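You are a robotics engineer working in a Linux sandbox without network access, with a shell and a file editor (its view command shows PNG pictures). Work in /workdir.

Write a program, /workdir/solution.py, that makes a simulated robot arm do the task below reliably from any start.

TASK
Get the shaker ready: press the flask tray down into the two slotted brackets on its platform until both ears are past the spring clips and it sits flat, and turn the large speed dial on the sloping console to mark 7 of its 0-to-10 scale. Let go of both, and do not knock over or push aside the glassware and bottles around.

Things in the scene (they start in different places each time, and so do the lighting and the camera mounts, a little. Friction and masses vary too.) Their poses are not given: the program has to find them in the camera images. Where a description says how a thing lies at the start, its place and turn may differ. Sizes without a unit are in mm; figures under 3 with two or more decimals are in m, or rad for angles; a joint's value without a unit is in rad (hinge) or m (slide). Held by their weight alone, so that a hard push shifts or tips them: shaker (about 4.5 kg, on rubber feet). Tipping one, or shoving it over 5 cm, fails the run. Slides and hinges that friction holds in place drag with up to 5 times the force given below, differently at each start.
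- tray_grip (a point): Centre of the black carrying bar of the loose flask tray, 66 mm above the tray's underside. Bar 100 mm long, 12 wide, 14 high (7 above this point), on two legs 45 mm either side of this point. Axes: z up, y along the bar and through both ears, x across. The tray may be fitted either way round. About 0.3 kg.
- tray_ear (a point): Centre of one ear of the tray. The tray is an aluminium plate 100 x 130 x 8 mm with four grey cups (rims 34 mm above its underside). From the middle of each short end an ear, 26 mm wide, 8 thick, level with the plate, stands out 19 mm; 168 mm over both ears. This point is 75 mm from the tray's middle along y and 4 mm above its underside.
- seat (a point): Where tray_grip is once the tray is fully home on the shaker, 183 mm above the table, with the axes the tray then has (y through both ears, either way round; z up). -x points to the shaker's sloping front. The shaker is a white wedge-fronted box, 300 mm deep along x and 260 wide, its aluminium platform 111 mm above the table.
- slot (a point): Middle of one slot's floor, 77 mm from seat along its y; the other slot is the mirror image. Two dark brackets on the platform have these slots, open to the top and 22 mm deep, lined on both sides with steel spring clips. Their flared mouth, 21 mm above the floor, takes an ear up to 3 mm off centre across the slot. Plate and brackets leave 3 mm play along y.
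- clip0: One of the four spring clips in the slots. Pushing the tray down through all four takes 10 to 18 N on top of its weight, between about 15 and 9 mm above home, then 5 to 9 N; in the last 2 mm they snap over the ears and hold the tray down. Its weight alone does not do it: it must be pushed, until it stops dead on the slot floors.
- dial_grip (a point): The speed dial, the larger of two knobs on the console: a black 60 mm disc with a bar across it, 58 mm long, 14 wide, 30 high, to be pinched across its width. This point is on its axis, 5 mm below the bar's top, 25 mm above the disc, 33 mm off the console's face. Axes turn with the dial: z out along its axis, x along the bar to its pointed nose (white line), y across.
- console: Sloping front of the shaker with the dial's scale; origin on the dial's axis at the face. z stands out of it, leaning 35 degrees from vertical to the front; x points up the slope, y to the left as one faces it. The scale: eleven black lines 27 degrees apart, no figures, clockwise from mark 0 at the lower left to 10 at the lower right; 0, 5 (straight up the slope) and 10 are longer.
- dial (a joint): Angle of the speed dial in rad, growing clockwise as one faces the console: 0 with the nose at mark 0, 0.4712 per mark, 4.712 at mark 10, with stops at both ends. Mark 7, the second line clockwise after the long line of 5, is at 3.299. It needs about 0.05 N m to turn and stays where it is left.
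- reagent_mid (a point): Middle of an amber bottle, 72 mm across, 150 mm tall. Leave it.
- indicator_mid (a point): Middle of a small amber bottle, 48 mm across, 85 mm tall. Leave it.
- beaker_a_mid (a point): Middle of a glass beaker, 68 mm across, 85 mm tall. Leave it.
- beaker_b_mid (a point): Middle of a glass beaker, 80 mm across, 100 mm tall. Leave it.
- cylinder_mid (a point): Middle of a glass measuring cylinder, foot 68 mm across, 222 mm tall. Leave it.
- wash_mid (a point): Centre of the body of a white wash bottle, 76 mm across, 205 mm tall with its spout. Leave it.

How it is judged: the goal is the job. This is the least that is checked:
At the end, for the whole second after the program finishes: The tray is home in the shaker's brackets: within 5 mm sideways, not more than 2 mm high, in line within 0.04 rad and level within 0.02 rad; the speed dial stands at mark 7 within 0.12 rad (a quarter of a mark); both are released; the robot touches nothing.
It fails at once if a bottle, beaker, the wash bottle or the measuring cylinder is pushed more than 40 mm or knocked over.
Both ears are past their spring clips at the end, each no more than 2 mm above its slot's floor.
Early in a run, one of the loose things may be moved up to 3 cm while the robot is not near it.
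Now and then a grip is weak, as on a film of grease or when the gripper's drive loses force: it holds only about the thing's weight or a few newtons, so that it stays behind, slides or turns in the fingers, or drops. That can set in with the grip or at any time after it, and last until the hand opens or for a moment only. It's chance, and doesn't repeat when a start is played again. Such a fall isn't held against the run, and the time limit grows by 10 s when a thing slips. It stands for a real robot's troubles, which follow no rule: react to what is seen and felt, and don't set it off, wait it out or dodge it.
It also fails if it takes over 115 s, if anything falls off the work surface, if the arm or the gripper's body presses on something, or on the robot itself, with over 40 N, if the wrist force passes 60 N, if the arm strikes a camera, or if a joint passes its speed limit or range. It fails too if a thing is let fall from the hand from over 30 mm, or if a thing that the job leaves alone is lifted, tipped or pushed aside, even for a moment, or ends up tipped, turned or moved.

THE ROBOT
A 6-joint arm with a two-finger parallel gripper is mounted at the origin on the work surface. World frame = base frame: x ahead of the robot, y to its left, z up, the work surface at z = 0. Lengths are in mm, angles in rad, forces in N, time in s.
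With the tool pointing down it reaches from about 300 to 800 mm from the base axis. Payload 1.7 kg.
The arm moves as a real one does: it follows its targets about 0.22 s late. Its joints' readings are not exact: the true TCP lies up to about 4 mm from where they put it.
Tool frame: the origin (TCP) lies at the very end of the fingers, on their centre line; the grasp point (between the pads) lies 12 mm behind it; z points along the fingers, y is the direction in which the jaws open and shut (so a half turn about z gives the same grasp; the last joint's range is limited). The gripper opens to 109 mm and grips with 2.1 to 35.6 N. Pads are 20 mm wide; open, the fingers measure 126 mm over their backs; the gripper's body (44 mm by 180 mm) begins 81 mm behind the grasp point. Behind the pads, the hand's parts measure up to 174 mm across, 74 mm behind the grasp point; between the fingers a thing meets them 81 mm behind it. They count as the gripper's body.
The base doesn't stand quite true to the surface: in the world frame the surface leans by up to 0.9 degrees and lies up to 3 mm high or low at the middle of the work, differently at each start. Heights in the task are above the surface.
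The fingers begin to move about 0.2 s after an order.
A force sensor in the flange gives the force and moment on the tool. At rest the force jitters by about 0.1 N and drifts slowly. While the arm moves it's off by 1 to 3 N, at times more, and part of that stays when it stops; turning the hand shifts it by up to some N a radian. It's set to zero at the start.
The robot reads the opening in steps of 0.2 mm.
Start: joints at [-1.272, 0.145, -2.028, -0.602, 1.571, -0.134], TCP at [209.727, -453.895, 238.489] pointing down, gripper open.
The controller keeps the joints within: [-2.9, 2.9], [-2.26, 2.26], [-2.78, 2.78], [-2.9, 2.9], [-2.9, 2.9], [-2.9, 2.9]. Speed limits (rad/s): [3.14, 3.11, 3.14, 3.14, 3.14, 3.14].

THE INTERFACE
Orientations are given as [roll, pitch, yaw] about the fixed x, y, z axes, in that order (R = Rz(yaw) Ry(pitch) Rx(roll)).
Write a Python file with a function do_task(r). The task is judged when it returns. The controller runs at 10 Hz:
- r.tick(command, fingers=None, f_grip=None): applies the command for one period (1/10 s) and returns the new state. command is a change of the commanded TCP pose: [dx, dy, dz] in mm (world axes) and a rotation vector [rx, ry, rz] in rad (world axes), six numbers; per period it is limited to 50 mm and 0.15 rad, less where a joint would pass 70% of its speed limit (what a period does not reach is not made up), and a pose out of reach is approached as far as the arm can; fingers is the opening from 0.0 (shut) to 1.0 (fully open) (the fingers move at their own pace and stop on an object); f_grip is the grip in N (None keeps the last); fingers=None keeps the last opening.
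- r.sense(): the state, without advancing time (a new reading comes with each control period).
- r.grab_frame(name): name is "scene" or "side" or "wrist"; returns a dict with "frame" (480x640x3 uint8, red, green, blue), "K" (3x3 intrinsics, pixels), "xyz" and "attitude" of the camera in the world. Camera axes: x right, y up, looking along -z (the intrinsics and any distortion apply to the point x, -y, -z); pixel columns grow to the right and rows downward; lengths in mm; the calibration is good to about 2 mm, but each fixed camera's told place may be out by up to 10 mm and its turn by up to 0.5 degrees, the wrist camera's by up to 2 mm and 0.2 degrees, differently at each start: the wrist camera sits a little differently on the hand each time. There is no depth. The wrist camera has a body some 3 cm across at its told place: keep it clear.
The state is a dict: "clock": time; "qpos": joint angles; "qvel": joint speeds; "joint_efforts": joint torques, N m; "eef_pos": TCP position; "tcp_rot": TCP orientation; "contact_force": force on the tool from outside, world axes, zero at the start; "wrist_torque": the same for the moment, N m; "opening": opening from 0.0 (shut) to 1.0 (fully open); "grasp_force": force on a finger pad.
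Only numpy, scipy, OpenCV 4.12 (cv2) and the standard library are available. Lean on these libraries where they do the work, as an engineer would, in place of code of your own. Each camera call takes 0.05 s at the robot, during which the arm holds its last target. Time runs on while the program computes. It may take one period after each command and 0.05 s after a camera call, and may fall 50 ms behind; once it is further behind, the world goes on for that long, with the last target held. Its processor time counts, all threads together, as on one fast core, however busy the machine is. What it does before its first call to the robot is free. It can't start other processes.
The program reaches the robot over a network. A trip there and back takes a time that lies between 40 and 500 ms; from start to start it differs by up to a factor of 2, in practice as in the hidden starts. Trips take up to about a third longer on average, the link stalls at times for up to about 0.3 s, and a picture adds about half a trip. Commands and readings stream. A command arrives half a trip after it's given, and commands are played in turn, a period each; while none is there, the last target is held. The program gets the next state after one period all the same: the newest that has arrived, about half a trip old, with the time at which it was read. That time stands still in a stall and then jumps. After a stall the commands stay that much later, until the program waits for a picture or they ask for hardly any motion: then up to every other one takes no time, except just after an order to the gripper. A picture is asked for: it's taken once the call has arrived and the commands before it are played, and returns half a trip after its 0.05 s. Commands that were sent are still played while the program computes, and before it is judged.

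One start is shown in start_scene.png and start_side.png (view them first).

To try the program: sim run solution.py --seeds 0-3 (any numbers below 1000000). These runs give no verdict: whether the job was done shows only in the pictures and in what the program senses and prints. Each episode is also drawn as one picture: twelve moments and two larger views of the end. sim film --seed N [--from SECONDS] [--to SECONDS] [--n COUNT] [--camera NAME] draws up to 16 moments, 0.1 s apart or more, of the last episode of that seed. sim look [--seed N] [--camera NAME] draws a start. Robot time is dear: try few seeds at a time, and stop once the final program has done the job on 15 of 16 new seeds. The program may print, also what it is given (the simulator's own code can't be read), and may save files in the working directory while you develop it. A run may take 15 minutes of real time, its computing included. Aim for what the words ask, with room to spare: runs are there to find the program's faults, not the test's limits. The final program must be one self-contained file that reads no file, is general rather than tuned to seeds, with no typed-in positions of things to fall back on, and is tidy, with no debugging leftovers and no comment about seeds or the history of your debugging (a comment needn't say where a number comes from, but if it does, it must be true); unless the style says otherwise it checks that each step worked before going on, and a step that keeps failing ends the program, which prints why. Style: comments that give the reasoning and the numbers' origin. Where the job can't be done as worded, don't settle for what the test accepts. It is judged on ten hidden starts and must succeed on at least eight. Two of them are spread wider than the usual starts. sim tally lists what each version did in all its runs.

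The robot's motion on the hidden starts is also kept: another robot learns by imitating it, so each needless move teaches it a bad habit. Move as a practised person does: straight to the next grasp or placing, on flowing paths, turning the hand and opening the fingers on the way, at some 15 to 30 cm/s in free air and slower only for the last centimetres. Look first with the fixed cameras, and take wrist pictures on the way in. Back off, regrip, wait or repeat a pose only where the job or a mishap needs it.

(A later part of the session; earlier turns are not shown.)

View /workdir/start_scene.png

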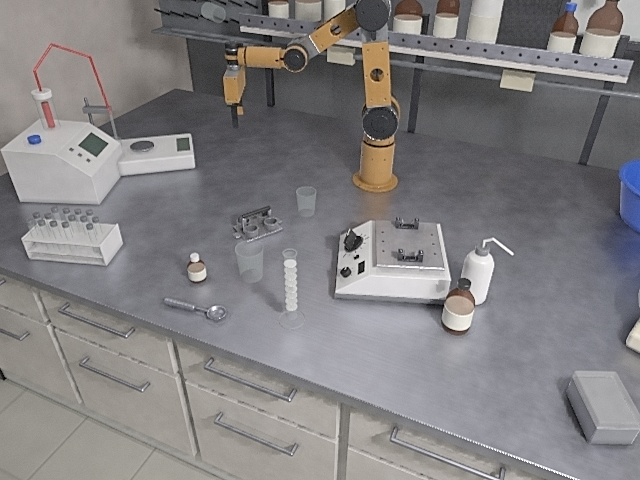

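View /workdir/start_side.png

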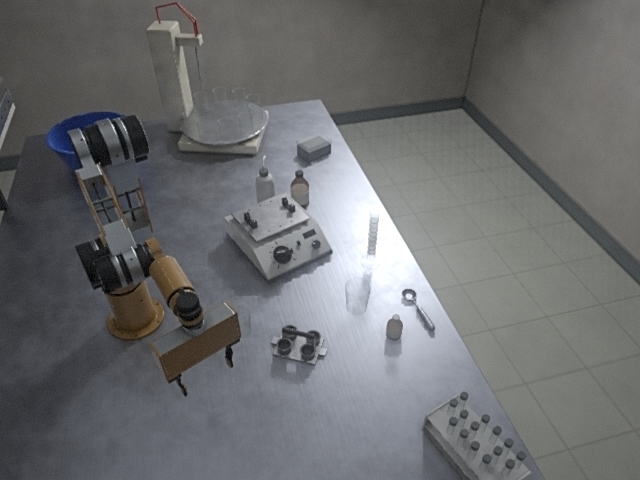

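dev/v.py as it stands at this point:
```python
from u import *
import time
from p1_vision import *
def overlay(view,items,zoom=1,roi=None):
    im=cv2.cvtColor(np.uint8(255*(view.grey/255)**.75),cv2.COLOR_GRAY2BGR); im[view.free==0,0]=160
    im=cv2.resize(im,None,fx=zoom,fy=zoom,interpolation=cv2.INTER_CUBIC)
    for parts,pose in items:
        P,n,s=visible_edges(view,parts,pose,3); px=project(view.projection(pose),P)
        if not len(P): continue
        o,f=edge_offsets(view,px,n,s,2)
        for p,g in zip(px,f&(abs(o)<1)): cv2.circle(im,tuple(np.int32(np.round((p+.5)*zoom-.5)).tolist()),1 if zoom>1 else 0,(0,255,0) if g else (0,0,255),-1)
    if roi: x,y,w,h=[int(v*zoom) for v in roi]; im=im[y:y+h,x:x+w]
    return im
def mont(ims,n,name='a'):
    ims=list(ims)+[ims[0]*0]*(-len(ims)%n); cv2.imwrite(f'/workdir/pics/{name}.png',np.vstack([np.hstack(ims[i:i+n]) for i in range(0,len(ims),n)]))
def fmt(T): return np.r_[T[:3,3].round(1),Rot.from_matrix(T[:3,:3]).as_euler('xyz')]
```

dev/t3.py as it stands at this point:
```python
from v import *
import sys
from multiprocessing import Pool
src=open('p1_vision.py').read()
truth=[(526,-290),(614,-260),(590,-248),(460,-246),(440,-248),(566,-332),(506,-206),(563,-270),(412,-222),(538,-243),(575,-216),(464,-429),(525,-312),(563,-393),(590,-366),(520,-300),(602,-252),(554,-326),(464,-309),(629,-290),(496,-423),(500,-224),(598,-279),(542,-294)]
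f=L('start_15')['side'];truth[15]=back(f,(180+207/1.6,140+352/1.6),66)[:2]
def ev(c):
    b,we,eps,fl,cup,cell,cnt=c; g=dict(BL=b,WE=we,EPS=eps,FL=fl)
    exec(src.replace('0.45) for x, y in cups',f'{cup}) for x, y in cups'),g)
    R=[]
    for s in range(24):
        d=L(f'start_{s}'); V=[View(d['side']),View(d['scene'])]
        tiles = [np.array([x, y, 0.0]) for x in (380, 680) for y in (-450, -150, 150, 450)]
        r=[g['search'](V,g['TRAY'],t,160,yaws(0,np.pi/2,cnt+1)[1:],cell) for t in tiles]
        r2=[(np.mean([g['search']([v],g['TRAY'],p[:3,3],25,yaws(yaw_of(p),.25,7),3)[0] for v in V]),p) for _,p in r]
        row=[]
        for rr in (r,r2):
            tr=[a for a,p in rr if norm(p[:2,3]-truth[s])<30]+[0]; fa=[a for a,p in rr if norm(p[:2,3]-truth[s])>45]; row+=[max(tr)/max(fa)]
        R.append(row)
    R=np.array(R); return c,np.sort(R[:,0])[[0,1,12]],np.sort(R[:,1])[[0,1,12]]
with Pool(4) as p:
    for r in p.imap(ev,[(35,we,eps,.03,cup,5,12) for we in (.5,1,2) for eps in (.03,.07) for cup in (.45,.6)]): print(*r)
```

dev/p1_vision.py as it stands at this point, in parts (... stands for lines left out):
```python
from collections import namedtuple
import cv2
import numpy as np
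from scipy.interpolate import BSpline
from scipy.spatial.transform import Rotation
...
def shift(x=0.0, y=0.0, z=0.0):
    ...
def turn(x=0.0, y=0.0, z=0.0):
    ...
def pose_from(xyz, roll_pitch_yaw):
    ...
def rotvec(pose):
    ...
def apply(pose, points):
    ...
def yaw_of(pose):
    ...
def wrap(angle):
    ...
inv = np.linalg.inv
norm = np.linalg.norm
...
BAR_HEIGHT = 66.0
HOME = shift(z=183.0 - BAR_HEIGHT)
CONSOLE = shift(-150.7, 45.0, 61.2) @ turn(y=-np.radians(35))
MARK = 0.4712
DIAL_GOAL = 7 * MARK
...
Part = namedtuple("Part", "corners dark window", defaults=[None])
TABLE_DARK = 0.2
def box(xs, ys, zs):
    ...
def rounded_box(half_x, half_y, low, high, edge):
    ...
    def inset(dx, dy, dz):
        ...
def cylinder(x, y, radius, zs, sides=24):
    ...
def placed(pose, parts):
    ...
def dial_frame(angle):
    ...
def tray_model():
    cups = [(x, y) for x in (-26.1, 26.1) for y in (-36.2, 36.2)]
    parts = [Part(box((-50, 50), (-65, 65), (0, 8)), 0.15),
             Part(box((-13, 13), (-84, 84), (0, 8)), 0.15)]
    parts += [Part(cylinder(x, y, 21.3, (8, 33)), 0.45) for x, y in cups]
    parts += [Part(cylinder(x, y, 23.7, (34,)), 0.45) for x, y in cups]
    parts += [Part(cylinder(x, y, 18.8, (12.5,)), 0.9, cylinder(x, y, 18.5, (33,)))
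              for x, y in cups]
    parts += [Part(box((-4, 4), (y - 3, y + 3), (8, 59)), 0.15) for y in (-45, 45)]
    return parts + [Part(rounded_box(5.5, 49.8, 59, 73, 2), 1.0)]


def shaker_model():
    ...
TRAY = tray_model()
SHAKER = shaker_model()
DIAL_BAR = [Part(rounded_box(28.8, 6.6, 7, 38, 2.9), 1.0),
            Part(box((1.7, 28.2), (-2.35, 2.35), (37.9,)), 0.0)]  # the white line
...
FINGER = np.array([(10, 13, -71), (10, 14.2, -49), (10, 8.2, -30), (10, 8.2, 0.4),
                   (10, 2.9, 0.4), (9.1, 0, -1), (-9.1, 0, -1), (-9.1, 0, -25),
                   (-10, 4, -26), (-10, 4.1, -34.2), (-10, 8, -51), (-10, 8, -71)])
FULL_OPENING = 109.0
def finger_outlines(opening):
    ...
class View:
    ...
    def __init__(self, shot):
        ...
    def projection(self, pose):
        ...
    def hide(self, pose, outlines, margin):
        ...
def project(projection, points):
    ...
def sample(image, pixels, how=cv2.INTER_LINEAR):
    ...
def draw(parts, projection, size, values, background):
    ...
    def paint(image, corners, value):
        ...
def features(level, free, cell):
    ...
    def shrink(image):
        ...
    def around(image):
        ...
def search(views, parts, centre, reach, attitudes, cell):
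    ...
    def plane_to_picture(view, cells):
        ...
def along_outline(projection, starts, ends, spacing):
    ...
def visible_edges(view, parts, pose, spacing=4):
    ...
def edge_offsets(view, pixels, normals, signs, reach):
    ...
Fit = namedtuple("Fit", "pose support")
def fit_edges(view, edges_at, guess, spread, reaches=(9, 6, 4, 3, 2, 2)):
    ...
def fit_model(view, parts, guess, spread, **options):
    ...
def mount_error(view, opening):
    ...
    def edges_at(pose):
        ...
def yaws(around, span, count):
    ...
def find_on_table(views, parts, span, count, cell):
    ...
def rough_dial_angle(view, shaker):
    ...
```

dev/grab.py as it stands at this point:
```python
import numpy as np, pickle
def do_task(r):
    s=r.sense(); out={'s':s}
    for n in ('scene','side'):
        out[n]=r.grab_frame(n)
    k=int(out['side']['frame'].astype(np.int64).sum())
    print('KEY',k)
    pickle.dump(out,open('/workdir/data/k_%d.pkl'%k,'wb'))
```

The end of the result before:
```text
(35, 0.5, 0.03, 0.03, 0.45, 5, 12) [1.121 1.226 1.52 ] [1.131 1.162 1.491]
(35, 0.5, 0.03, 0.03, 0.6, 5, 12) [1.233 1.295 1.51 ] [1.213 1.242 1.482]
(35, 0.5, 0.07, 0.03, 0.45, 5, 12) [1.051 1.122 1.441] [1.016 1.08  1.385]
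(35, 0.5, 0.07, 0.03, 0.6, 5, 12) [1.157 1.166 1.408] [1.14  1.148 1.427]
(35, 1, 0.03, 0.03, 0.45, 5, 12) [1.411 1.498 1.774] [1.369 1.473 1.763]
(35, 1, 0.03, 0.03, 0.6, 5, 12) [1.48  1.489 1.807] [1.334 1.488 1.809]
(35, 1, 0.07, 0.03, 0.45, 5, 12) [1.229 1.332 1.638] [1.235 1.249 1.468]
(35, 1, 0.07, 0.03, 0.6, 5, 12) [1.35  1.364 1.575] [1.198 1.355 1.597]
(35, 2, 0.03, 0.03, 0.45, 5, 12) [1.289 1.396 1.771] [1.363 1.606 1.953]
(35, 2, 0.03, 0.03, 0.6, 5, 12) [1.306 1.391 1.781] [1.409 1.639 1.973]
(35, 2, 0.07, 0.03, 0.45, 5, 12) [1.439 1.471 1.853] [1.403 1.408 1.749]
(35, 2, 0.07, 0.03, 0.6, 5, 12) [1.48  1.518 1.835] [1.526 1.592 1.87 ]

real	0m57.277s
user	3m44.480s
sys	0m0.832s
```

```bash
cd /workdir/dev; python3 - <<'E'
s=open('p1_vision.py').read()
for a,b in [("BL /","35 /"),("WE *","2 *"),("EPS **","0.05 **"),("+ FL,","+ 0.03,"),("0.45) for x, y in cups","0.5) for x, y in cups"),("(12.5,)), 0.9,","(12.5,)), 0.95,")]:
    assert a in s; s=s.replace(a,b)
s+='''

def read_dial(view, shaker):
    """The dial's angle in a close picture, or None if its white line is not seen."""
    angle, contrast = rough_dial_angle(view, shaker)
    parts = [Part(cylinder(0, 0, 32.8, (2,), 40), 1.0)] + DIAL_BAR
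    fit = fit_model(view, parts, shaker @ dial_frame(angle), (0.5, 0.5, 0.5, 0.002, 0.002, 0.1),
                    reaches=(4, 3, 2, 2))
    if contrast < 0.1 or fit.support < 0.4:
        return None
    return angle - yaw_of(inv(shaker @ dial_frame(angle)) @ fit.pose)
'''
open('p1_vision.py','w').write(s)
E
cat > p2_task.py <<'E'


class Arm:
    def __init__(self, robot):
        self.robot = robot
        view = View(robot.grab_frame("wrist"))
        self.state = robot.sense()
        view.tool = self.tool
        self.target = self.tool
        self.tool_in_camera = inv(view.pose) @ view.tool
        self.mount = mount_error(view, self.opening).pose @ inv(self.tool_in_camera)
        self.jaw_order = FULL_OPENING

    @property
    def tool(self):
        return pose_from(self.state["eef_pos"], self.state["tcp_rot"])

    @property
    def opening(self):
        return self.state["opening"] * FULL_OPENING

    @property
    def force(self):
        return np.array(self.state["contact_force"])

    def step(self, pose=None):
        pose = self.target if pose is None else pose
        change = np.r_[pose[:3, 3] - self.target[:3, 3], rotvec(pose @ inv(self.target))]
        self.state = self.robot.tick(change, self.jaw_order / FULL_OPENING, 32.0)
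        self.target = pose

    def move(self, goal, via=(), speed=280.0, end_speed=10.0, turning=(0.0, 1.0), stop=None):
        start = self.target
        controls = np.array([start[:3, 3], *via, goal[:3, 3]])
        degree = min(2, len(controls) - 1)
        knots = np.r_[[0] * degree, np.linspace(0, 1, len(controls) - degree + 1), [1] * degree]
        path = BSpline(knots, controls, degree)(np.linspace(0, 1, 200))
        gone = np.r_[0, np.cumsum(norm(np.diff(path, axis=0), axis=1) + 1e-6)]
        rotation = rotvec(inv(start) @ goal)
        path = np.c_[path, np.interp(gone / gone[-1], turning, (0, 1))]
        strides = norm(np.diff(path, axis=0) * (1, 1, 1, 210 * norm(rotation)), axis=1) + 1e-6
        gone = np.cumsum(strides) - strides / 2
        speeds = np.minimum(speed, np.sqrt(np.minimum(20 ** 2 + 2 * 800 * gone, end_speed ** 2 + 2 * 450 * (strides.sum() - gone))))
        times = np.r_[0, np.cumsum(strides / speeds)]
        for moment in np.linspace(0, times[-1], int(np.ceil(times[-1] / 0.1)) + 1)[1:]:
            *xyz, share = (np.interp(moment, times, column) for column in path.T)
            pose = start @ turn(*(share * rotation))
            pose[:3, 3] = xyz
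            self.step(pose)
            if stop and stop():
                return False
        return True

    def look(self):
        view = View(self.robot.grab_frame("wrist"))
        self.state = self.robot.sense()
        view.tool = view.pose @ self.tool_in_camera
        view.pose = view.tool @ self.mount
        view.hide(view.tool, finger_outlines(self.opening), 4)
        view.free[415:] = 0
        return view

    def pinch(self):
        self.jaw_order = 0
        for _ in range(25):
            self.step()
            if self.state["grasp_force"] > 15:
                break


def do_task(r):
    fixed = [View(r.grab_frame(name)) for name in ("side", "scene")]
    _, tray = find_on_table(fixed, TRAY, np.pi / 2, 12, 5)
    _, shaker = find_on_table(fixed, SHAKER, np.pi, 30, 12)
    arm = Arm(r)
    _, g = search(fixed[:1], SHAKER, shaker[:3, 3], 25, yaws(yaw_of(shaker), .05, 5), 3)
    angle, _ = rough_dial_angle(fixed[0], fit_model(fixed[0], SHAKER, g, [10, 10, 3, .005, .005, .05], reaches=(3, 2, 2, 2)).pose)
    GRASP = shift(z=BAR_HEIGHT - 12) @ turn(z=-np.pi / 2) @ turn(x=np.pi)
    middle = (yaw_of(arm.target) + yaw_of(shaker @ GRASP)) / 2
    if abs(wrap(yaw_of(tray @ GRASP) - middle)) > np.pi / 2:
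        tray = tray @ turn(z=np.pi)
    arm.jaw_order = 50
    arm.move(tray @ GRASP @ shift(-20, 0, -80))
    view = arm.look()
    sc, tray = search([view], TRAY, tray[:3, 3], 50, yaws(yaw_of(tray), .24, 9), 3)
    tray = fit_model(view, TRAY, tray, [5, 5, 5, .01, .01, .05]).pose
    arm.move(tray @ GRASP, [apply(tray, (0, 0, 95))])
    arm.pinch()
    hover = shaker @ HOME @ shift(z=50) @ GRASP
    a, b = arm.target[:3, 3], hover[:3, 3]
    arm.move(hover, [(a[0], a[1], 150), (a[0], a[1], b[2]), (a[0] * .6 + b[0] * .4, a[1] * .6 + b[1] * .4, b[2])], turning=(.15, .95))
    for _ in range(2):
        view = arm.look()
        held = fit_model(view, TRAY, view.tool @ inv(GRASP), [1, 3, 3, .03, .01, .01]).pose
        view.hide(held, [p.corners for p in TRAY], 3)
        parts = SHAKER + placed(dial_frame(angle), DIAL_BAR)
        sc2, shaker = search([view], parts, shaker[:3, 3], 45, yaws(yaw_of(shaker), .12, 7), 4)
        shaker = fit_model(view, parts, shaker, [5, 5, 5, .01, .01, .05]).pose
        print(sc, sc2, np.round((inv(GRASP) @ inv(held) @ view.tool)[:3], 3), np.round((shaker @ HOME @ inv(held) @ view.tool)[:3, 3], 2))
    grasp = inv(held) @ view.tool
    at = lambda h: shaker @ HOME @ shift(z=h) @ grasp
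    zero = arm.force
    arm.move(at(24), [at(36)[:3, 3]], end_speed=20)
    h = 24
    while h > -8:
        h -= 1.5 if h > 3 else .4
        arm.step(at(h))
        print('%.1f' % h, np.round((inv(shaker @ HOME) @ arm.tool @ inv(grasp))[:3, 3], 2), np.round((arm.force - zero) @ shaker[:3, :3], 1), round(arm.opening, 1), round(arm.state['grasp_force'], 1))
        if (arm.force - zero)[2] > 25:
            break
    arm.jaw_order = 45
    for _ in range(8):
        arm.step()
        print('%.1f' % h, np.round((inv(shaker @ HOME) @ arm.tool @ inv(grasp))[:3, 3], 2), np.round((arm.force - zero) @ shaker[:3, :3], 1), round(arm.opening, 1), round(arm.state['grasp_force'], 1))
    view = arm.look()
    held = fit_model(view, TRAY, shaker @ HOME, [3, 3, 3, .03, .03, .03]).pose
    view.hide(held, [p.corners for p in TRAY], 3)
    shaker = fit_model(view, parts, shaker, [5, 5, 5, .01, .01, .05]).pose
    print('seated', np.round((inv(shaker @ HOME) @ held)[:3], 3))
    on_dial = lambda a, out=0: shaker @ dial_frame(a) @ shift(z=23 + out) @ turn(y=np.pi)
    arm.move(on_dial(angle, 60), [arm.target[:3, 3] + (0, 0, 55), apply(shaker, (-170, 35, 230))], turning=(.12, 1))

    def see():
        view = arm.look()
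        view.hide(shaker @ HOME, [p.corners for p in TRAY], 6)
        pose = fit_model(view, SHAKER + placed(dial_frame(angle), DIAL_BAR), shaker, [5, 5, 5, .01, .01, .01]).pose
        return pose, read_dial(view, pose)
    shaker, angle = see()
    print('dial', angle)
    arm.move(on_dial(angle), [on_dial(angle, 30)[:3, 3]], turning=(0, .6))
    zero = arm.force
    arm.pinch()
    for u in list(np.linspace(0, 1, int(abs(DIAL_GOAL - angle) * 12) + 3)) + [1] * 4:
        arm.step(on_dial(angle + (DIAL_GOAL - angle) * u * u * (3 - 2 * u)))
        print(np.round((arm.force - zero) @ arm.tool[:3, :3], 1), np.round(arm.state['wrist_torque'] @ arm.tool[:3, 2], 2), round(arm.opening, 1), round(arm.state['grasp_force'], 1), np.round(arm.state['qpos'][5], 2))
    angle = DIAL_GOAL
    arm.jaw_order = 45
    for _ in range(4):
        arm.step()
    arm.move(on_dial(angle, 60))
    print('dial', see()[1])
E
cat > rec.py <<'E'


_do=do_task; _fm=fit_model; _REC=dict(frames=[],log=[],fits=[])
def fit_model(view,parts,guess,spread,**o):
    r=_fm(view,parts,guess,spread,**o)
    _REC['fits'].append(dict(n=view.n,K=view.K,cam=view.pose,tool=view.tool,free=view.free.copy(),parts=[tuple(p) for p in parts],guess=guess,pose=r.pose,support=r.support)); return r
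_vi=View.__init__
def _init(self,shot): _vi(self,shot); self.n=shot['n']
View.__init__=_init
class _R:
    def __init__(s,r): s.r=r
    def sense(s): return s.r.sense()
    def tick(s,c,f=None,g=None):
        c,f,g=_hook(s.r,c,f,g)
        st=s.r.tick(c,f,g); _REC['log'].append((np.array(c),f,st)); return st
    def grab_frame(s,n):
        f=dict(s.r.grab_frame(n)); f['n']=len(_REC['frames']); f['name']=n; f['s']=s.r.sense(); _REC['frames'].append(f); return f
def _hook(r,c,f,g): return c,f,g
def do_task(r):
    import pickle
    try: _do(_R(r))
    finally:
        k=int(_REC['frames'][0]['frame'].astype(np.int64).sum()); print('KEY',k)
        pickle.dump(_REC,open('/workdir/data/k_%d.pkl'%k,'wb'))
E
cat > go.sh <<'E'
#!/bin/bash
cd /workdir; cat dev/p0_head.py dev/p1_vision.py dev/p2_task.py > solution.py; cat solution.py dev/rec.py $2 > dev/try.py
sim run dev/try.py --seeds $1 > /tmp/o.txt; grep -v KEY /tmp/o.txt
python3 - <<'P'
import re,os
for s,k in re.findall(r'seed (\d+):(?:(?!\nseed ).)*?KEY (\d+)',open('/tmp/o.txt').read(),re.S): os.rename(f'data/k_{k}.pkl',f'data/run_{s}.pkl')
P
E
cat > show.py <<'E'
from v import *
import sys
def views(s,only='wrist'):
    D=L(f'run_{s}');ims=[]
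    for f in D['frames']:
        if only and f['name']!=only: continue
        v=View(f); im=cv2.cvtColor(np.uint8(255*(v.grey/255)**.75),cv2.COLOR_GRAY2BGR); txt='%s #%d t%.1f'%(s,f['n'],f['s']['clock'])
        Q=[q for q in D['fits'] if q['n']==f['n']]
        if f['n']<3: continue
        for q in Q:
            v.pose=q['cam'];v.free=q['free'];o=overlay(v,[([Part(*p) for p in q['parts']],q['pose'])]); m=(o[...,0]==0)&(o.max(2)==255)
            m2=np.roll(m,1,1); im[m]=o[m]; im[m2]=np.roll(o,1,1)[m2]; txt+=' %.2f'%q['support']
        ims.append(cv2.putText(im,txt,(5,470),0,.6,(0,255,255),2))
    return ims
if __name__=='__main__': mont(sum([views(s,None) for s in sys.argv[1:]],[]),3)
E
touch p0_head.py; chmod +x go.sh; ./go.sh 1; python3 show.py 1
```

View /workdir/pics/a.png

```text
seed 1: ran (27.62 s, 1.9 s of it while the program computed)
  peaks (forces smoothed over 0.04 s; joint_speed as a share of its limit): {'wrist_N': 34.91, 'joint_speed': 0.37}
  printed:
    0.469999760389328 0.4127139151096344 [[ 1.000e+00 -2.000e-03 -1.400e-02  8.540e-01]
     [ 2.000e-03  1.000e+00 -2.000e-03  7.800e-02]
     [ 1.400e-02  2.000e-03  1.000e+00 -2.196e+00]] [595.83 235.33 170.76]
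    0.469999760389328 0.4737369120121002 [[ 1.    -0.003 -0.011  0.756]
     [ 0.003  1.    -0.004  0.042]
     [ 0.011  0.004  1.    -1.698]] [596.78 234.58 170.88]
    22.5 [-2.13 -2.49 48.18] [ 0.8 -0.3  0.7] 11.8 32.0
    21.0 [-1.49 -2.21 43.2 ] [-0.4 -0.7  0.7] 11.8 32.0
    19.5 [-1.11 -2.08 39.52] [ 0.9 -0.7  1.4] 11.8 32.0
    18.0 [-0.37 -0.9  32.8 ] [ 1.1 -0.5 -0.3] 11.8 32.0
    16.5 [ 0.38 -0.14 25.54] [ 0.9 -0.6  1.4] 11.8 32.0
    15.0 [ 0.5  -0.28 23.44] [0.6 0.1 1.2] 11.8 32.0
    13.5 [ 0.55 -0.29 21.89] [ 1.5 -0.1  1.9] 11.8 32.0
    12.0 [ 0.56 -0.24 20.51] [ 1.4 -0.3  1.3] 11.8 32.0
    10.5 [ 0.61 -0.17 18.65] [ 1.  -0.2  1.3] 11.8 32.0
    9.0 [ 0.3  -0.11 17.19] [ 1.2 -0.2  0.4] 11.8 32.0
    7.5 [ 0.04 -0.13 15.99] [ 1.5 -0.6  1. ] 11.8 32.0
    6.0 [ 0.09 -0.36 14.72] [ 1.4 -0.7  1.6] 11.8 32.0
    4.5 [ 0.1  -0.47 13.85] [3.1 0.1 3.6] 11.8 32.0
    3.0 [-1.000e-02 -9.200e-01  1.261e+01] [3.3 0.4 5.4] 11.8 32.0
    2.6 [-0.12 -1.28 11.36] [ 3.5 -0.4  8. ] 11.8 32.0
    2.2 [-0.09 -1.01 10.03] [ 2.4 -1.7  5.7] 11.8 32.0
    1.8 [-0.07  0.25  6.93] [ 3.1 -1.7  3.2] 11.8 32.0
    1.4 [-0.12  0.5   4.09] [ 3.2 -0.   2.3] 11.8 32.0
    1.0 [-0.16  0.41  3.32] [ 3.5 -0.2  2.6] 11.8 32.0
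    0.6 [-0.26  0.29  2.87] [ 3.4 -0.5  2.1] 11.8 32.0
    0.2 [-0.33  0.21  2.52] [ 3.8 -0.1  2.1] 11.8 32.0
    -0.2 [-0.28  0.49  1.78] [ 2.8 -2.2 -0.8] 11.8 32.0
    -0.6 [-0.28  0.78  0.97] [4.1 0.8 1.6] 11.8 32.0
    -1.0 [-0.34  0.6   0.87] [4.2 1.1 1.5] 11.8 32.0
    -1.4 [-0.38  0.43  0.8 ] [4.7 1.1 1.7] 11.8 32.0
    -1.8 [-0.42  0.14  0.67] [4.6 1.8 1.7] 11.8 32.0
    -2.2 [-0.47 -0.13  0.49] [4.9 1.8 2.1] 11.8 32.0
    -2.6 [-0.57 -0.23  0.36] [5.1 1.7 2.4] 11.8 32.0
    -3.0 [-0.55 -0.05 -0.41] [4.1 0.6 0.7] 11.8 32.0
    -3.4 [-0.54 -0.15 -0.68] [4.3 1.8 2.8] 11.8 32.0
    -3.8 [-0.59 -0.42 -0.75] [5.4 1.9 3.7] 11.8 32.0
    -4.2 [-0.65 -0.65 -0.86] [4.6 2.5 5.4] 11.8 32.0
    -4.6 [-0.69 -0.84 -0.9 ] [4.8 3.2 7.2] 11.8 32.0
    -5.0 [-0.74 -1.15 -0.91] [5.6 3.3 7.9] 11.8 32.0
    -5.4 [-0.8  -1.38 -0.92] [6.  3.7 8.5] 11.8 32.0
    -5.8 [-0.86 -1.66 -0.94] [ 5.7  3.6 10. ] 11.8 32.0
    -6.2 [-0.96 -1.96 -0.95] [ 5.7  3.8 11.1] 11.8 32.0
    -6.6 [-1.02 -2.21 -0.95] [ 6.   4.3 12. ] 11.8 32.0
    -7.0 [-1.04 -2.4  -0.97] [ 6.5  4.7 12.8] 11.8 32.0
    -7.4 [-1.09 -2.63 -0.99] [ 6.8  4.6 13.7] 11.8 32.0
    -7.8 [-1.14 -2.81 -0.99] [ 6.9  5.2 14.5] 11.8 32.0
    -8.2 [-1.17 -2.99 -1.02] [ 7.7  9.5 18.3] 11.8 32.0
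    -8.2 [-1.2  -3.04 -1.02] [ 8.  11.6 19.7] 11.8 32.0
    -8.2 [-1.26 -3.18 -1.05] [ 8.6 15.8 24.2] 11.8 32.0
    -8.2 [-1.29 -3.26 -1.06] [ 9.3 18.  26.8] 11.8 32.0
    -8.2 [-1.31 -3.32 -1.11] [ 9.4 20.8 29.6] 11.8 32.0
    -8.2 [-1.35 -3.39 -1.14] [ 7.6  8.1 16.1] 12.0 6.6
    -8.2 [-1.9  -1.58 -4.82] [ 1.4 -0.3  3.4] 21.5 0.0
    -8.2 [-1.65 -0.46 -7.48] [ 1.1 -0.   3.9] 37.8 0.0
    -8.2 [-1.65 -0.43 -7.62] [0.9 0.  4.1] 43.5 0.0
    seated [[ 1.000e+00 -2.000e-03  7.000e-03 -2.310e-01]
     [ 1.000e-03  1.000e+00  1.200e-02 -2.979e+00]
     [-7.000e-03 -1.200e-02  1.000e+00 -1.385e+00]]
    dial 0.6054984489690156
    [ -8.4 -10.3 -11.3] -0.15 13.9 32.0 -0.95
    [ -8.6 -10.7 -11.5] -0.15 13.9 32.0 -0.95
    [ -8.4 -10.4 -11.4] -0.15 13.9 32.0 -0.95
    [ -8.3 -10.5 -11.7] -0.16 13.9 32.0 -0.95
    [ -8.5 -10.4 -11.3] -0.16 13.9 32.0 -0.95
    [ -8.6 -10.7 -11.5] -0.22 13.9 32.0 -0.94
    [ -8.5 -10.7 -10.9] -0.24 13.9 32.0 -0.94
    [ -8.2 -10.8 -11.2] -0.24 13.9 32.0 -0.91
    [ -8.9 -10.5 -10.8] -0.25 13.9 32.0 -0.88
    [ -8.7 -11.  -11.6] -0.26 13.9 32.0 -0.84
    [-10.   -8.7 -10.7] -0.23 13.9 32.0 -0.79
    [ -9.9  -8.9 -11.2] -0.25 13.9 32.0 -0.75
    [-10.7  -8.2 -11.2] -0.26 13.9 32.0 -0.65
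    [-11.3  -7.  -11.7] -0.24 13.9 32.0 -0.57
    [-12.8  -6.4 -11.4] -0.25 13.9 32.0 -0.48
    [-12.8  -6.1 -11.4] -0.26 13.9 32.0 -0.46
    [-13.3  -2.9 -11.1] -0.24 13.9 32.0 -0.28
    [-13.9  -1.5 -11.5] -0.25 13.9 32.0 -0.19
    [-13.1   0.2 -11.5] -0.25 13.9 32.0 -0.07
    [-13.3   1.1 -11.8] -0.24 13.9 32.0 0.01
    [-13.3   3.2 -12.9] -0.24 13.9 32.0 0.15
    [-12.4   6.4 -12. ] -0.22 13.9 32.0 0.26
    [-11.2   8.  -11.5] -0.23 13.9 32.0 0.37
    [ -9.6   8.2 -12.5] -0.23 13.9 32.0 0.46
    [ -9.4  11.3 -11.2] -0.22 13.9 32.0 0.59
    [ -7.3  11.3 -11.4] -0.22 13.9 32.0 0.73
    [ -6.1  11.7 -11.2] -0.23 13.9 32.0 0.84
    [ -4.1  12.8 -11.5] -0.21 13.9 32.0 0.94
    [ -1.2  13.2 -12.4] -0.22 13.9 32.0 1.07
    [  0.6  13.1 -12.7] -0.21 13.9 32.0 1.17
    [  0.8  12.9 -11.6] -0.21 13.9 32.0 1.22
    [  2.9  11.4 -11.8] -0.2 13.9 32.0 1.34
    [  3.1  12.7 -12.1] -0.17 13.9 32.0 1.43
    [  4.7  11.5 -12.5] -0.19 13.9 32.0 1.5
    [  5.5  10.7 -11.9] -0.19 13.9 32.0 1.56
    [  6.5  10.1 -11.7] -0.19 13.9 32.0 1.62
    [  5.8   9.3 -11.1] -0.2 13.9 32.0 1.64
    [  6.5   9.5 -10.8] -0.18 13.9 32.0 1.71
    [  7.    9.6 -11.2] -0.18 13.9 32.0 1.72
    dial 3.308232806852247
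seed 1 drawn, picture: /workdir/pics/film_28_1.png
1 run
```

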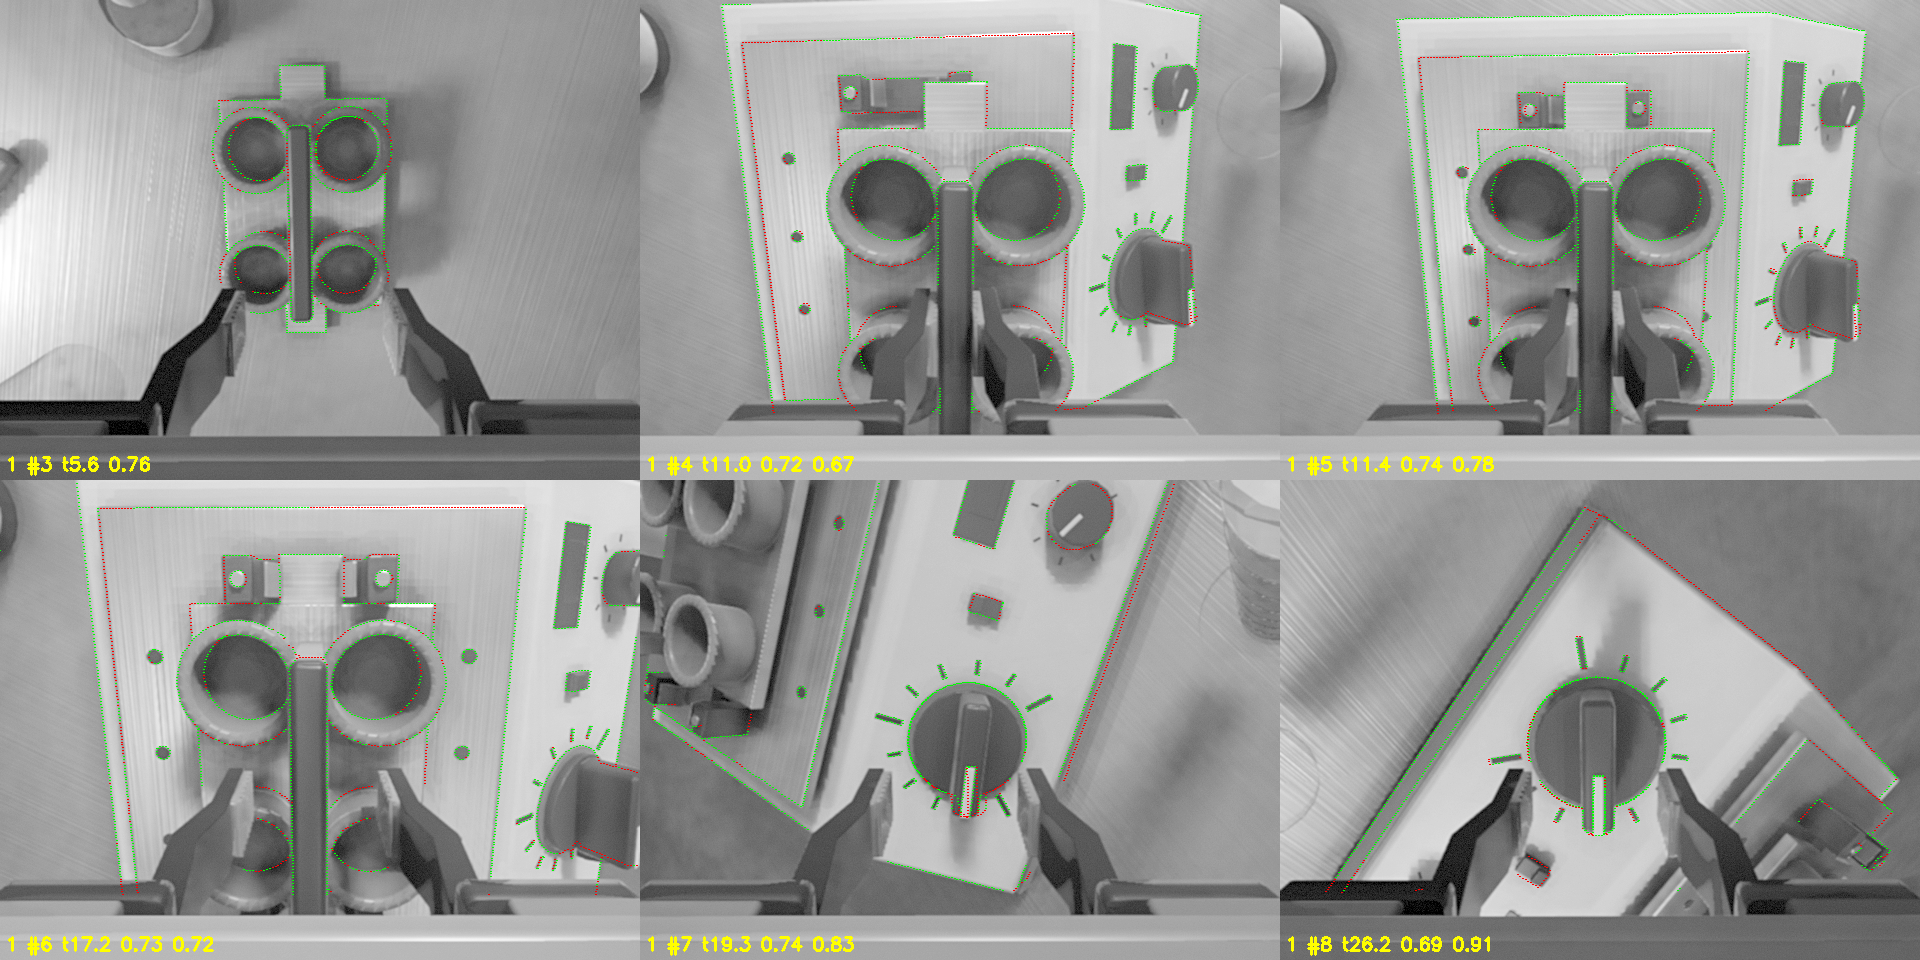

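```bash
cd /workdir/dev; cat > lg.py <<'E'
from v import *
import sys
D=L('run_'+sys.argv[1]); p=D['frames'][2]['s']['eef_pos'].copy()
print([(f['name'],round(f['s']['clock'],1)) for f in D['frames']])
for c,f,s in D['log']:
    p=p+c[:3]
    if float(sys.argv[2])<s['clock']<float(sys.argv[3]): print('%.2f'%s['clock'],p.round(1),(s['eef_pos']-p).round(1),'F',s['contact_force'].round(1),'%.0f %.1f %.1f'%(f*109,s['opening']*109,s['grasp_force']))
E
python3 lg.py 1 5.2 9; python3 lg.py 1 18.5 27
```

View /workdir/pics/film_28_1.png

```text
[('side', 0.3), ('scene', 0.7), ('wrist', 3.0), ('wrist', 5.6), ('wrist', 11.0), ('wrist', 11.4), ('wrist', 17.2), ('wrist', 19.3), ('wrist', 26.2)]
5.72 [ 610.9 -246.2  129.4] [-1.2  1.2  6. ] F [-1.1 -0.2  0.3] 50 49.9 0.0
5.81 [ 610.3 -251.3  118.7] [ 0.2  6.4 16.6] F [-1.2 -0.8  0.2] 50 49.9 0.0
5.91 [ 609.4 -257.7  101.7] [ 1.6 13.  33.5] F [-1.3 -0.   0.1] 50 49.9 0.0
6.02 [ 608.8 -262.4   84.6] [ 2.2 17.7 49.3] F [-0.9  0.2 -0. ] 50 49.9 0.0
6.10 [ 608.4 -264.8   70.8] [ 2.1 20.3 60.2] F [-1.   0.4  0.3] 50 49.9 0.0
6.20 [ 608.2 -265.8   60.5] [ 2.9 20.2 65.9] F [-1.6  1.4  1.2] 50 49.9 0.0
6.31 [ 608.1 -266.1   53.9] [ 3.3 15.  62. ] F [-0.3 -0.1  0.6] 50 49.9 0.0
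6.40 [ 608.1 -266.1   51.1] [ 2.6  9.5 51.2] F [-0.7  0.9  1. ] 50 49.9 0.0
6.52 [ 608.1 -266.1   51.1] [ 1.4  4.5 32.9] F [-0.9 -0.3  0.2] 0 49.9 0.0
6.61 [ 608.1 -266.1   51.1] [ 1.1  2.1 21.2] F [-0.7 -0.  -0.5] 0 49.9 0.0
6.72 [ 608.1 -266.1   51.1] [ 1.   0.4 10.7] F [-0.2 -0.9  0.3] 0 49.9 0.0
6.82 [ 608.1 -266.1   51.1] [ 1.1 -0.3  5.8] F [-0.3  0.8 -0.6] 0 49.9 0.0
6.90 [ 608.1 -266.1   51.1] [ 1.1 -0.5  3.6] F [-0.3  0.1 -0.2] 0 49.9 0.0
7.00 [ 608.1 -266.1   51.1] [ 0.8 -0.6  2.3] F [0.4 0.2 0.8] 0 40.2 0.0
7.11 [ 608.1 -266.1   51.1] [ 0.7 -0.6  1.8] F [-0.1  0.1  0.7] 0 23.9 0.0
7.18 [ 608.1 -266.1   51.1] [ 0.5 -0.7  1.5] F [-1.8 -0.9  0.2] 0 12.3 0.0
7.31 [ 608.1 -266.1   51.1] [ 0.6 -0.8  1.5] F [-1.6  0.2  3.8] 0 11.8 32.0
7.41 [ 608.1 -266.1   57.9] [ 0.6 -0.8 -5.4] F [-1.9 -0.1  4.8] 0 11.8 32.0
7.51 [ 608.1 -266.1   72.4] [  0.7  -0.8 -19.8] F [-2.5  0.2  6. ] 0 11.8 32.0
7.60 [ 608.1 -266.1   94.7] [  0.7  -0.8 -42.1] F [-2.2  0.6  6.4] 0 11.8 32.0
7.72 [ 608.1 -266.1  122.2] [  0.7  -0.8 -69.7] F [-2.3  0.5  6.6] 0 11.8 32.0
7.80 [ 608.1 -266.1  149.7] [  0.7  -0.8 -97.2] F [-0.3 -0.7  3.5] 0 11.8 32.0
7.92 [ 608.1 -266.1  171.9] [  -1.9    0.7 -116.5] F [-1.1 -0.7 -4.8] 0 11.8 32.0
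8.02 [ 608.  -264.5  194. ] [  -3.    -0.4 -126.3] F [-0.5  0.4 -3.6] 0 11.8 32.0
8.12 [ 607.8 -248.7  208.9] [  -3.   -15.9 -121.3] F [-1.   0.5 -4. ] 0 11.8 32.0
8.22 [ 607.4 -227.7  215.9] [  -1.7  -37.5 -102.9] F [-0.3  0.9 -5.9] 0 11.8 32.0
8.30 [ 607.  -205.7  219.2] [ -0.5 -59.9 -84.5] F [-0.9  0.8 -3. ] 0 11.8 32.0
8.39 [ 606.7 -183.6  220.7] [  0.  -82.1 -64. ] F [-0.4 -0.2 -3.5] 0 11.8 32.0
8.47 [ 606.3 -161.4  221. ] [  -0.2 -103.6  -46.2] F [ 0.8 -0.6 -4.2] 0 11.8 32.0
8.62 [ 605.9 -139.2  221. ] [   0.5 -111.1  -20.3] F [ 0.6  0.4 -2.4] 0 11.8 32.0
8.72 [ 605.5 -117.   221. ] [   2.1 -115.6   -9.1] F [ 1.  -0.1 -3.5] 0 11.8 32.0
8.82 [605.1 -94.7 221. ] [   2.  -116.9   -4.6] F [ 0.6 -0.9 -3.1] 0 11.8 32.0
8.86 [604.7 -72.5 221. ] [   2.  -131.8   -3.8] F [ 0.6 -0.6 -2.2] 0 11.8 32.0
8.94 [604.4 -50.3 221. ] [   1.1 -135.5   -3.2] F [ 0.2  0.7 -4. ] 0 11.8 32.0
[('side', 0.3), ('scene', 0.7), ('wrist', 3.0), ('wrist', 5.6), ('wrist', 11.0), ('wrist', 11.4), ('wrist', 17.2), ('wrist', 19.3), ('wrist', 26.2)]
18.57 [650.9  46.5 146.5] [-18.2  74.1  74.7] F [0.4 6.4 0.5] 45 45.1 0.0
18.69 [651.4  42.9 136.4] [-11.9  53.9  74.4] F [1.2 5.1 1.8] 45 45.1 0.0
18.79 [651.7  40.7 129.7] [-7.6 38.5 67.4] F [1.1 5.7 1.6] 45 45.1 0.0
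18.86 [651.8  39.7 126.4] [-5.5 29.9 60.3] F [0.8 5.8 1.7] 45 45.1 0.0
19.44 [650.   41.8 122.9] [ 1.7 -1.6  6.7] F [0.9 4.8 0.5] 45 45.1 0.0
19.53 [646.   46.7 114.9] [ 5.9 -6.8 13.8] F [1.1 4.6 0.6] 45 45.1 0.0
19.61 [640.7  53.7 103.4] [ 11.3 -13.9  24.9] F [0.7 5.1 1. ] 45 45.1 0.0
19.74 [636.3  60.   93.1] [ 15.7 -20.3  34.7] F [0.2 4.7 0.9] 45 45.1 0.0
19.85 [632.8  65.5  84.3] [ 18.7 -25.4  42.3] F [1.3 4.5 0.8] 45 45.1 0.0
19.90 [630.7  69.   78.6] [ 20.2 -28.6  45.8] F [1.5 5.4 1.3] 45 45.1 0.0
20.04 [629.8  70.5  76.2] [ 15.9 -25.9  36.5] F [0.6 5.  0.6] 45 45.1 0.0
20.15 [629.8  70.5  76.2] [ 11.  -19.7  26.2] F [1.  4.4 0.7] 0 45.1 0.0
20.25 [629.8  70.5  76.2] [  7.2 -13.9  18.1] F [1.9 5.1 0.3] 0 45.1 0.0
20.35 [629.8  70.5  76.2] [ 4.1 -9.  11. ] F [1.4 4.9 0.4] 0 45.1 0.0
20.43 [629.8  70.5  76.2] [ 2.3 -5.7  6.2] F [ 2.   4.9 -0.5] 0 45.1 0.0
20.51 [629.8  70.5  76.2] [ 1.2 -3.6  3.3] F [1.7 4.9 0.7] 0 45.1 0.0
20.57 [629.8  70.5  76.2] [ 0.8 -2.5  2.2] F [1.8 4.2 0.7] 0 43.9 0.0
20.74 [629.8  70.5  76.2] [ 0.5 -1.1  1.2] F [1.1 4.  1.4] 0 20.3 0.0
20.85 [629.8  70.5  76.2] [ 0.5 -0.6  1.2] F [-8.6  0.4 15.1] 0 13.9 32.0
20.94 [629.8  70.5  76.2] [ 0.4 -0.6  1.2] F [-8.4  0.6 14.8] 0 13.9 32.0
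21.04 [629.8  70.5  76.2] [ 0.5 -0.6  1.2] F [-8.8  0.5 15.2] 0 13.9 32.0
21.12 [629.8  70.5  76.2] [ 0.5 -0.6  1.2] F [-8.5  0.5 15. ] 0 13.9 32.0
21.21 [629.8  70.5  76.2] [ 0.5 -0.6  1.2] F [-8.4  0.4 15.3] 0 13.9 32.0
21.35 [629.8  70.5  76.2] [ 0.5 -0.6  1.2] F [-8.6  0.5 14.9] 0 13.9 32.0
21.43 [629.8  70.5  76.2] [ 0.4 -0.6  1.2] F [-8.8  0.5 15.2] 0 13.9 32.0
21.51 [629.8  70.5  76.2] [ 0.5 -0.6  1.2] F [-8.8  1.  14.7] 0 13.9 32.0
21.64 [629.8  70.5  76.2] [ 0.5 -0.6  1.2] F [-8.5  1.4 15.2] 0 13.9 32.0
21.74 [629.8  70.5  76.2] [ 0.5 -0.6  1.2] F [-8.8  1.4 14.9] 0 13.9 32.0
21.83 [629.8  70.5  76.2] [ 0.5 -0.6  1.2] F [-8.5  1.8 16. ] 0 13.9 32.0
21.94 [629.8  70.5  76.2] [ 0.4 -0.6  1.2] F [-8.6  0.7 14.2] 0 13.9 32.0
22.00 [629.8  70.5  76.2] [ 0.4 -0.6  1.2] F [-8.4  1.  14.9] 0 13.9 32.0
22.15 [629.8  70.5  76.2] [ 0.4 -0.6  1.2] F [-8.4  1.4 15.2] 0 13.9 32.0
22.25 [629.8  70.5  76.2] [ 0.4 -0.6  1.3] F [-8.2  0.9 15.5] 0 13.9 32.0
22.34 [629.8  70.5  76.2] [ 0.4 -0.6  1.2] F [-9.2  1.  15.5] 0 13.9 32.0
22.37 [629.8  70.5  76.2] [ 0.5 -0.6  1.3] F [-9.1  1.1 15.5] 0 13.9 32.0
22.55 [629.8  70.5  76.2] [ 0.5 -0.5  1.3] F [-8.9  0.6 14.7] 0 13.9 32.0
22.63 [629.8  70.5  76.2] [ 0.4 -0.5  1.2] F [-9.1  0.1 15.1] 0 13.9 32.0
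22.75 [629.8  70.5  76.2] [ 0.5 -0.5  1.3] F [-8.3  0.1 14.8] 0 13.9 32.0
22.82 [629.8  70.5  76.2] [ 0.5 -0.5  1.3] F [-8.4  0.2 15.1] 0 13.9 32.0
22.95 [629.8  70.5  76.2] [ 0.5 -0.5  1.3] F [-8.5 -0.5 16.2] 0 13.9 32.0
23.04 [629.8  70.5  76.2] [ 0.5 -0.5  1.3] F [-9.3 -1.7 14.6] 0 13.9 32.0
23.13 [629.8  70.5  76.2] [ 0.5 -0.4  1.3] F [-9.3 -1.8 13.9] 0 13.9 32.0
23.21 [629.8  70.5  76.2] [ 0.5 -0.4  1.3] F [-7.9 -2.3 14.4] 0 13.9 32.0
23.32 [629.8  70.5  76.2] [ 0.5 -0.4  1.3] F [-10.3  -2.2  13.7] 0 13.9 32.0
23.44 [629.8  70.5  76.2] [ 0.5 -0.4  1.3] F [-9.1 -2.  13.5] 0 13.9 32.0
23.54 [629.8  70.5  76.2] [ 0.5 -0.4  1.3] F [-8.9 -1.6 13.5] 0 13.9 32.0
23.63 [629.8  70.5  76.2] [ 0.5 -0.4  1.3] F [-9.1 -2.6 13.4] 0 13.9 32.0
23.75 [629.8  70.5  76.2] [ 0.5 -0.4  1.3] F [-8.6 -4.1 13.4] 0 13.9 32.0
23.85 [629.8  70.5  76.2] [ 0.5 -0.4  1.3] F [-8.3 -4.6 13.3] 0 13.9 32.0
23.91 [629.8  70.5  76.2] [ 0.5 -0.3  1.3] F [-8.5 -3.5 12.7] 0 13.9 32.0
24.03 [629.8  70.5  76.2] [ 0.5 -0.3  1.3] F [-7.3 -4.1 12.1] 0 13.9 32.0
24.15 [629.8  70.5  76.2] [ 0.5 -0.4  1.3] F [-8.5 -3.5 13.4] 0 13.9 32.0
24.24 [629.8  70.5  76.2] [ 0.5 -0.3  1.3] F [-7.7 -4.4 13. ] 0 13.9 32.0
24.32 [629.8  70.5  76.2] [ 0.5 -0.4  1.3] F [-7.5 -4.3 12.2] 0 13.9 32.0
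24.43 [629.8  70.5  76.2] [ 0.6 -0.3  1.4] F [-7.4 -4.5 11.8] 0 13.9 32.0
24.48 [629.8  70.5  76.2] [ 0.6 -0.4  1.4] F [-6.8 -3.6 11.4] 0 13.9 32.0
24.65 [629.8  70.5  76.2] [ 0.6 -0.4  1.3] F [-7.4 -3.4 11.3] 0 13.9 32.0
24.73 [629.8  70.5  76.2] [ 0.6 -0.4  1.3] F [-7.5 -3.8 11.6] 0 13.9 32.0
24.82 [629.8  70.5  76.2] [ 0.6 -0.3  1.4] F [-7.7 -3.7 11.4] 45 13.9 32.0
24.95 [629.8  70.5  76.2] [ 0.6 -0.3  1.3] F [-7.2 -4.  11.4] 45 13.9 32.0
25.04 [629.8  70.5  76.2] [ 0.6 -0.4  1.4] F [-7.3 -4.2 11.7] 45 13.9 32.0
25.12 [629.8  70.5  76.2] [ 0.6 -0.3  1.3] F [-7.3 -4.  11.4] 45 13.9 32.0
25.23 [631.5  67.4  81.1] [-1.1  2.7 -3.5] F [-7.4 -4.1 11.6] 45 13.9 32.0
25.35 [635.5  60.3  92.4] [ -5.5   9.8 -15.6] F [-2.5 -1.6 -2.9] 45 23.6 0.0
25.44 [640.3  51.9 106. ] [-10.4  18.3 -29.5] F [-2.1 -1.6 -1.6] 45 37.3 0.0
25.51 [643.8  45.6 116. ] [-13.9  24.6 -39.5] F [-1.7 -1.1 -2. ] 45 43.2 0.0
25.63 [646.   41.7 122.3] [-16.1  28.3 -45.7] F [-2.2 -1.9 -2.2] 45 44.9 0.0
25.72 [646.9  40.  125. ] [-16.8  29.3 -46.3] F [-2.1 -1.  -3. ] 45 44.9 0.0
```

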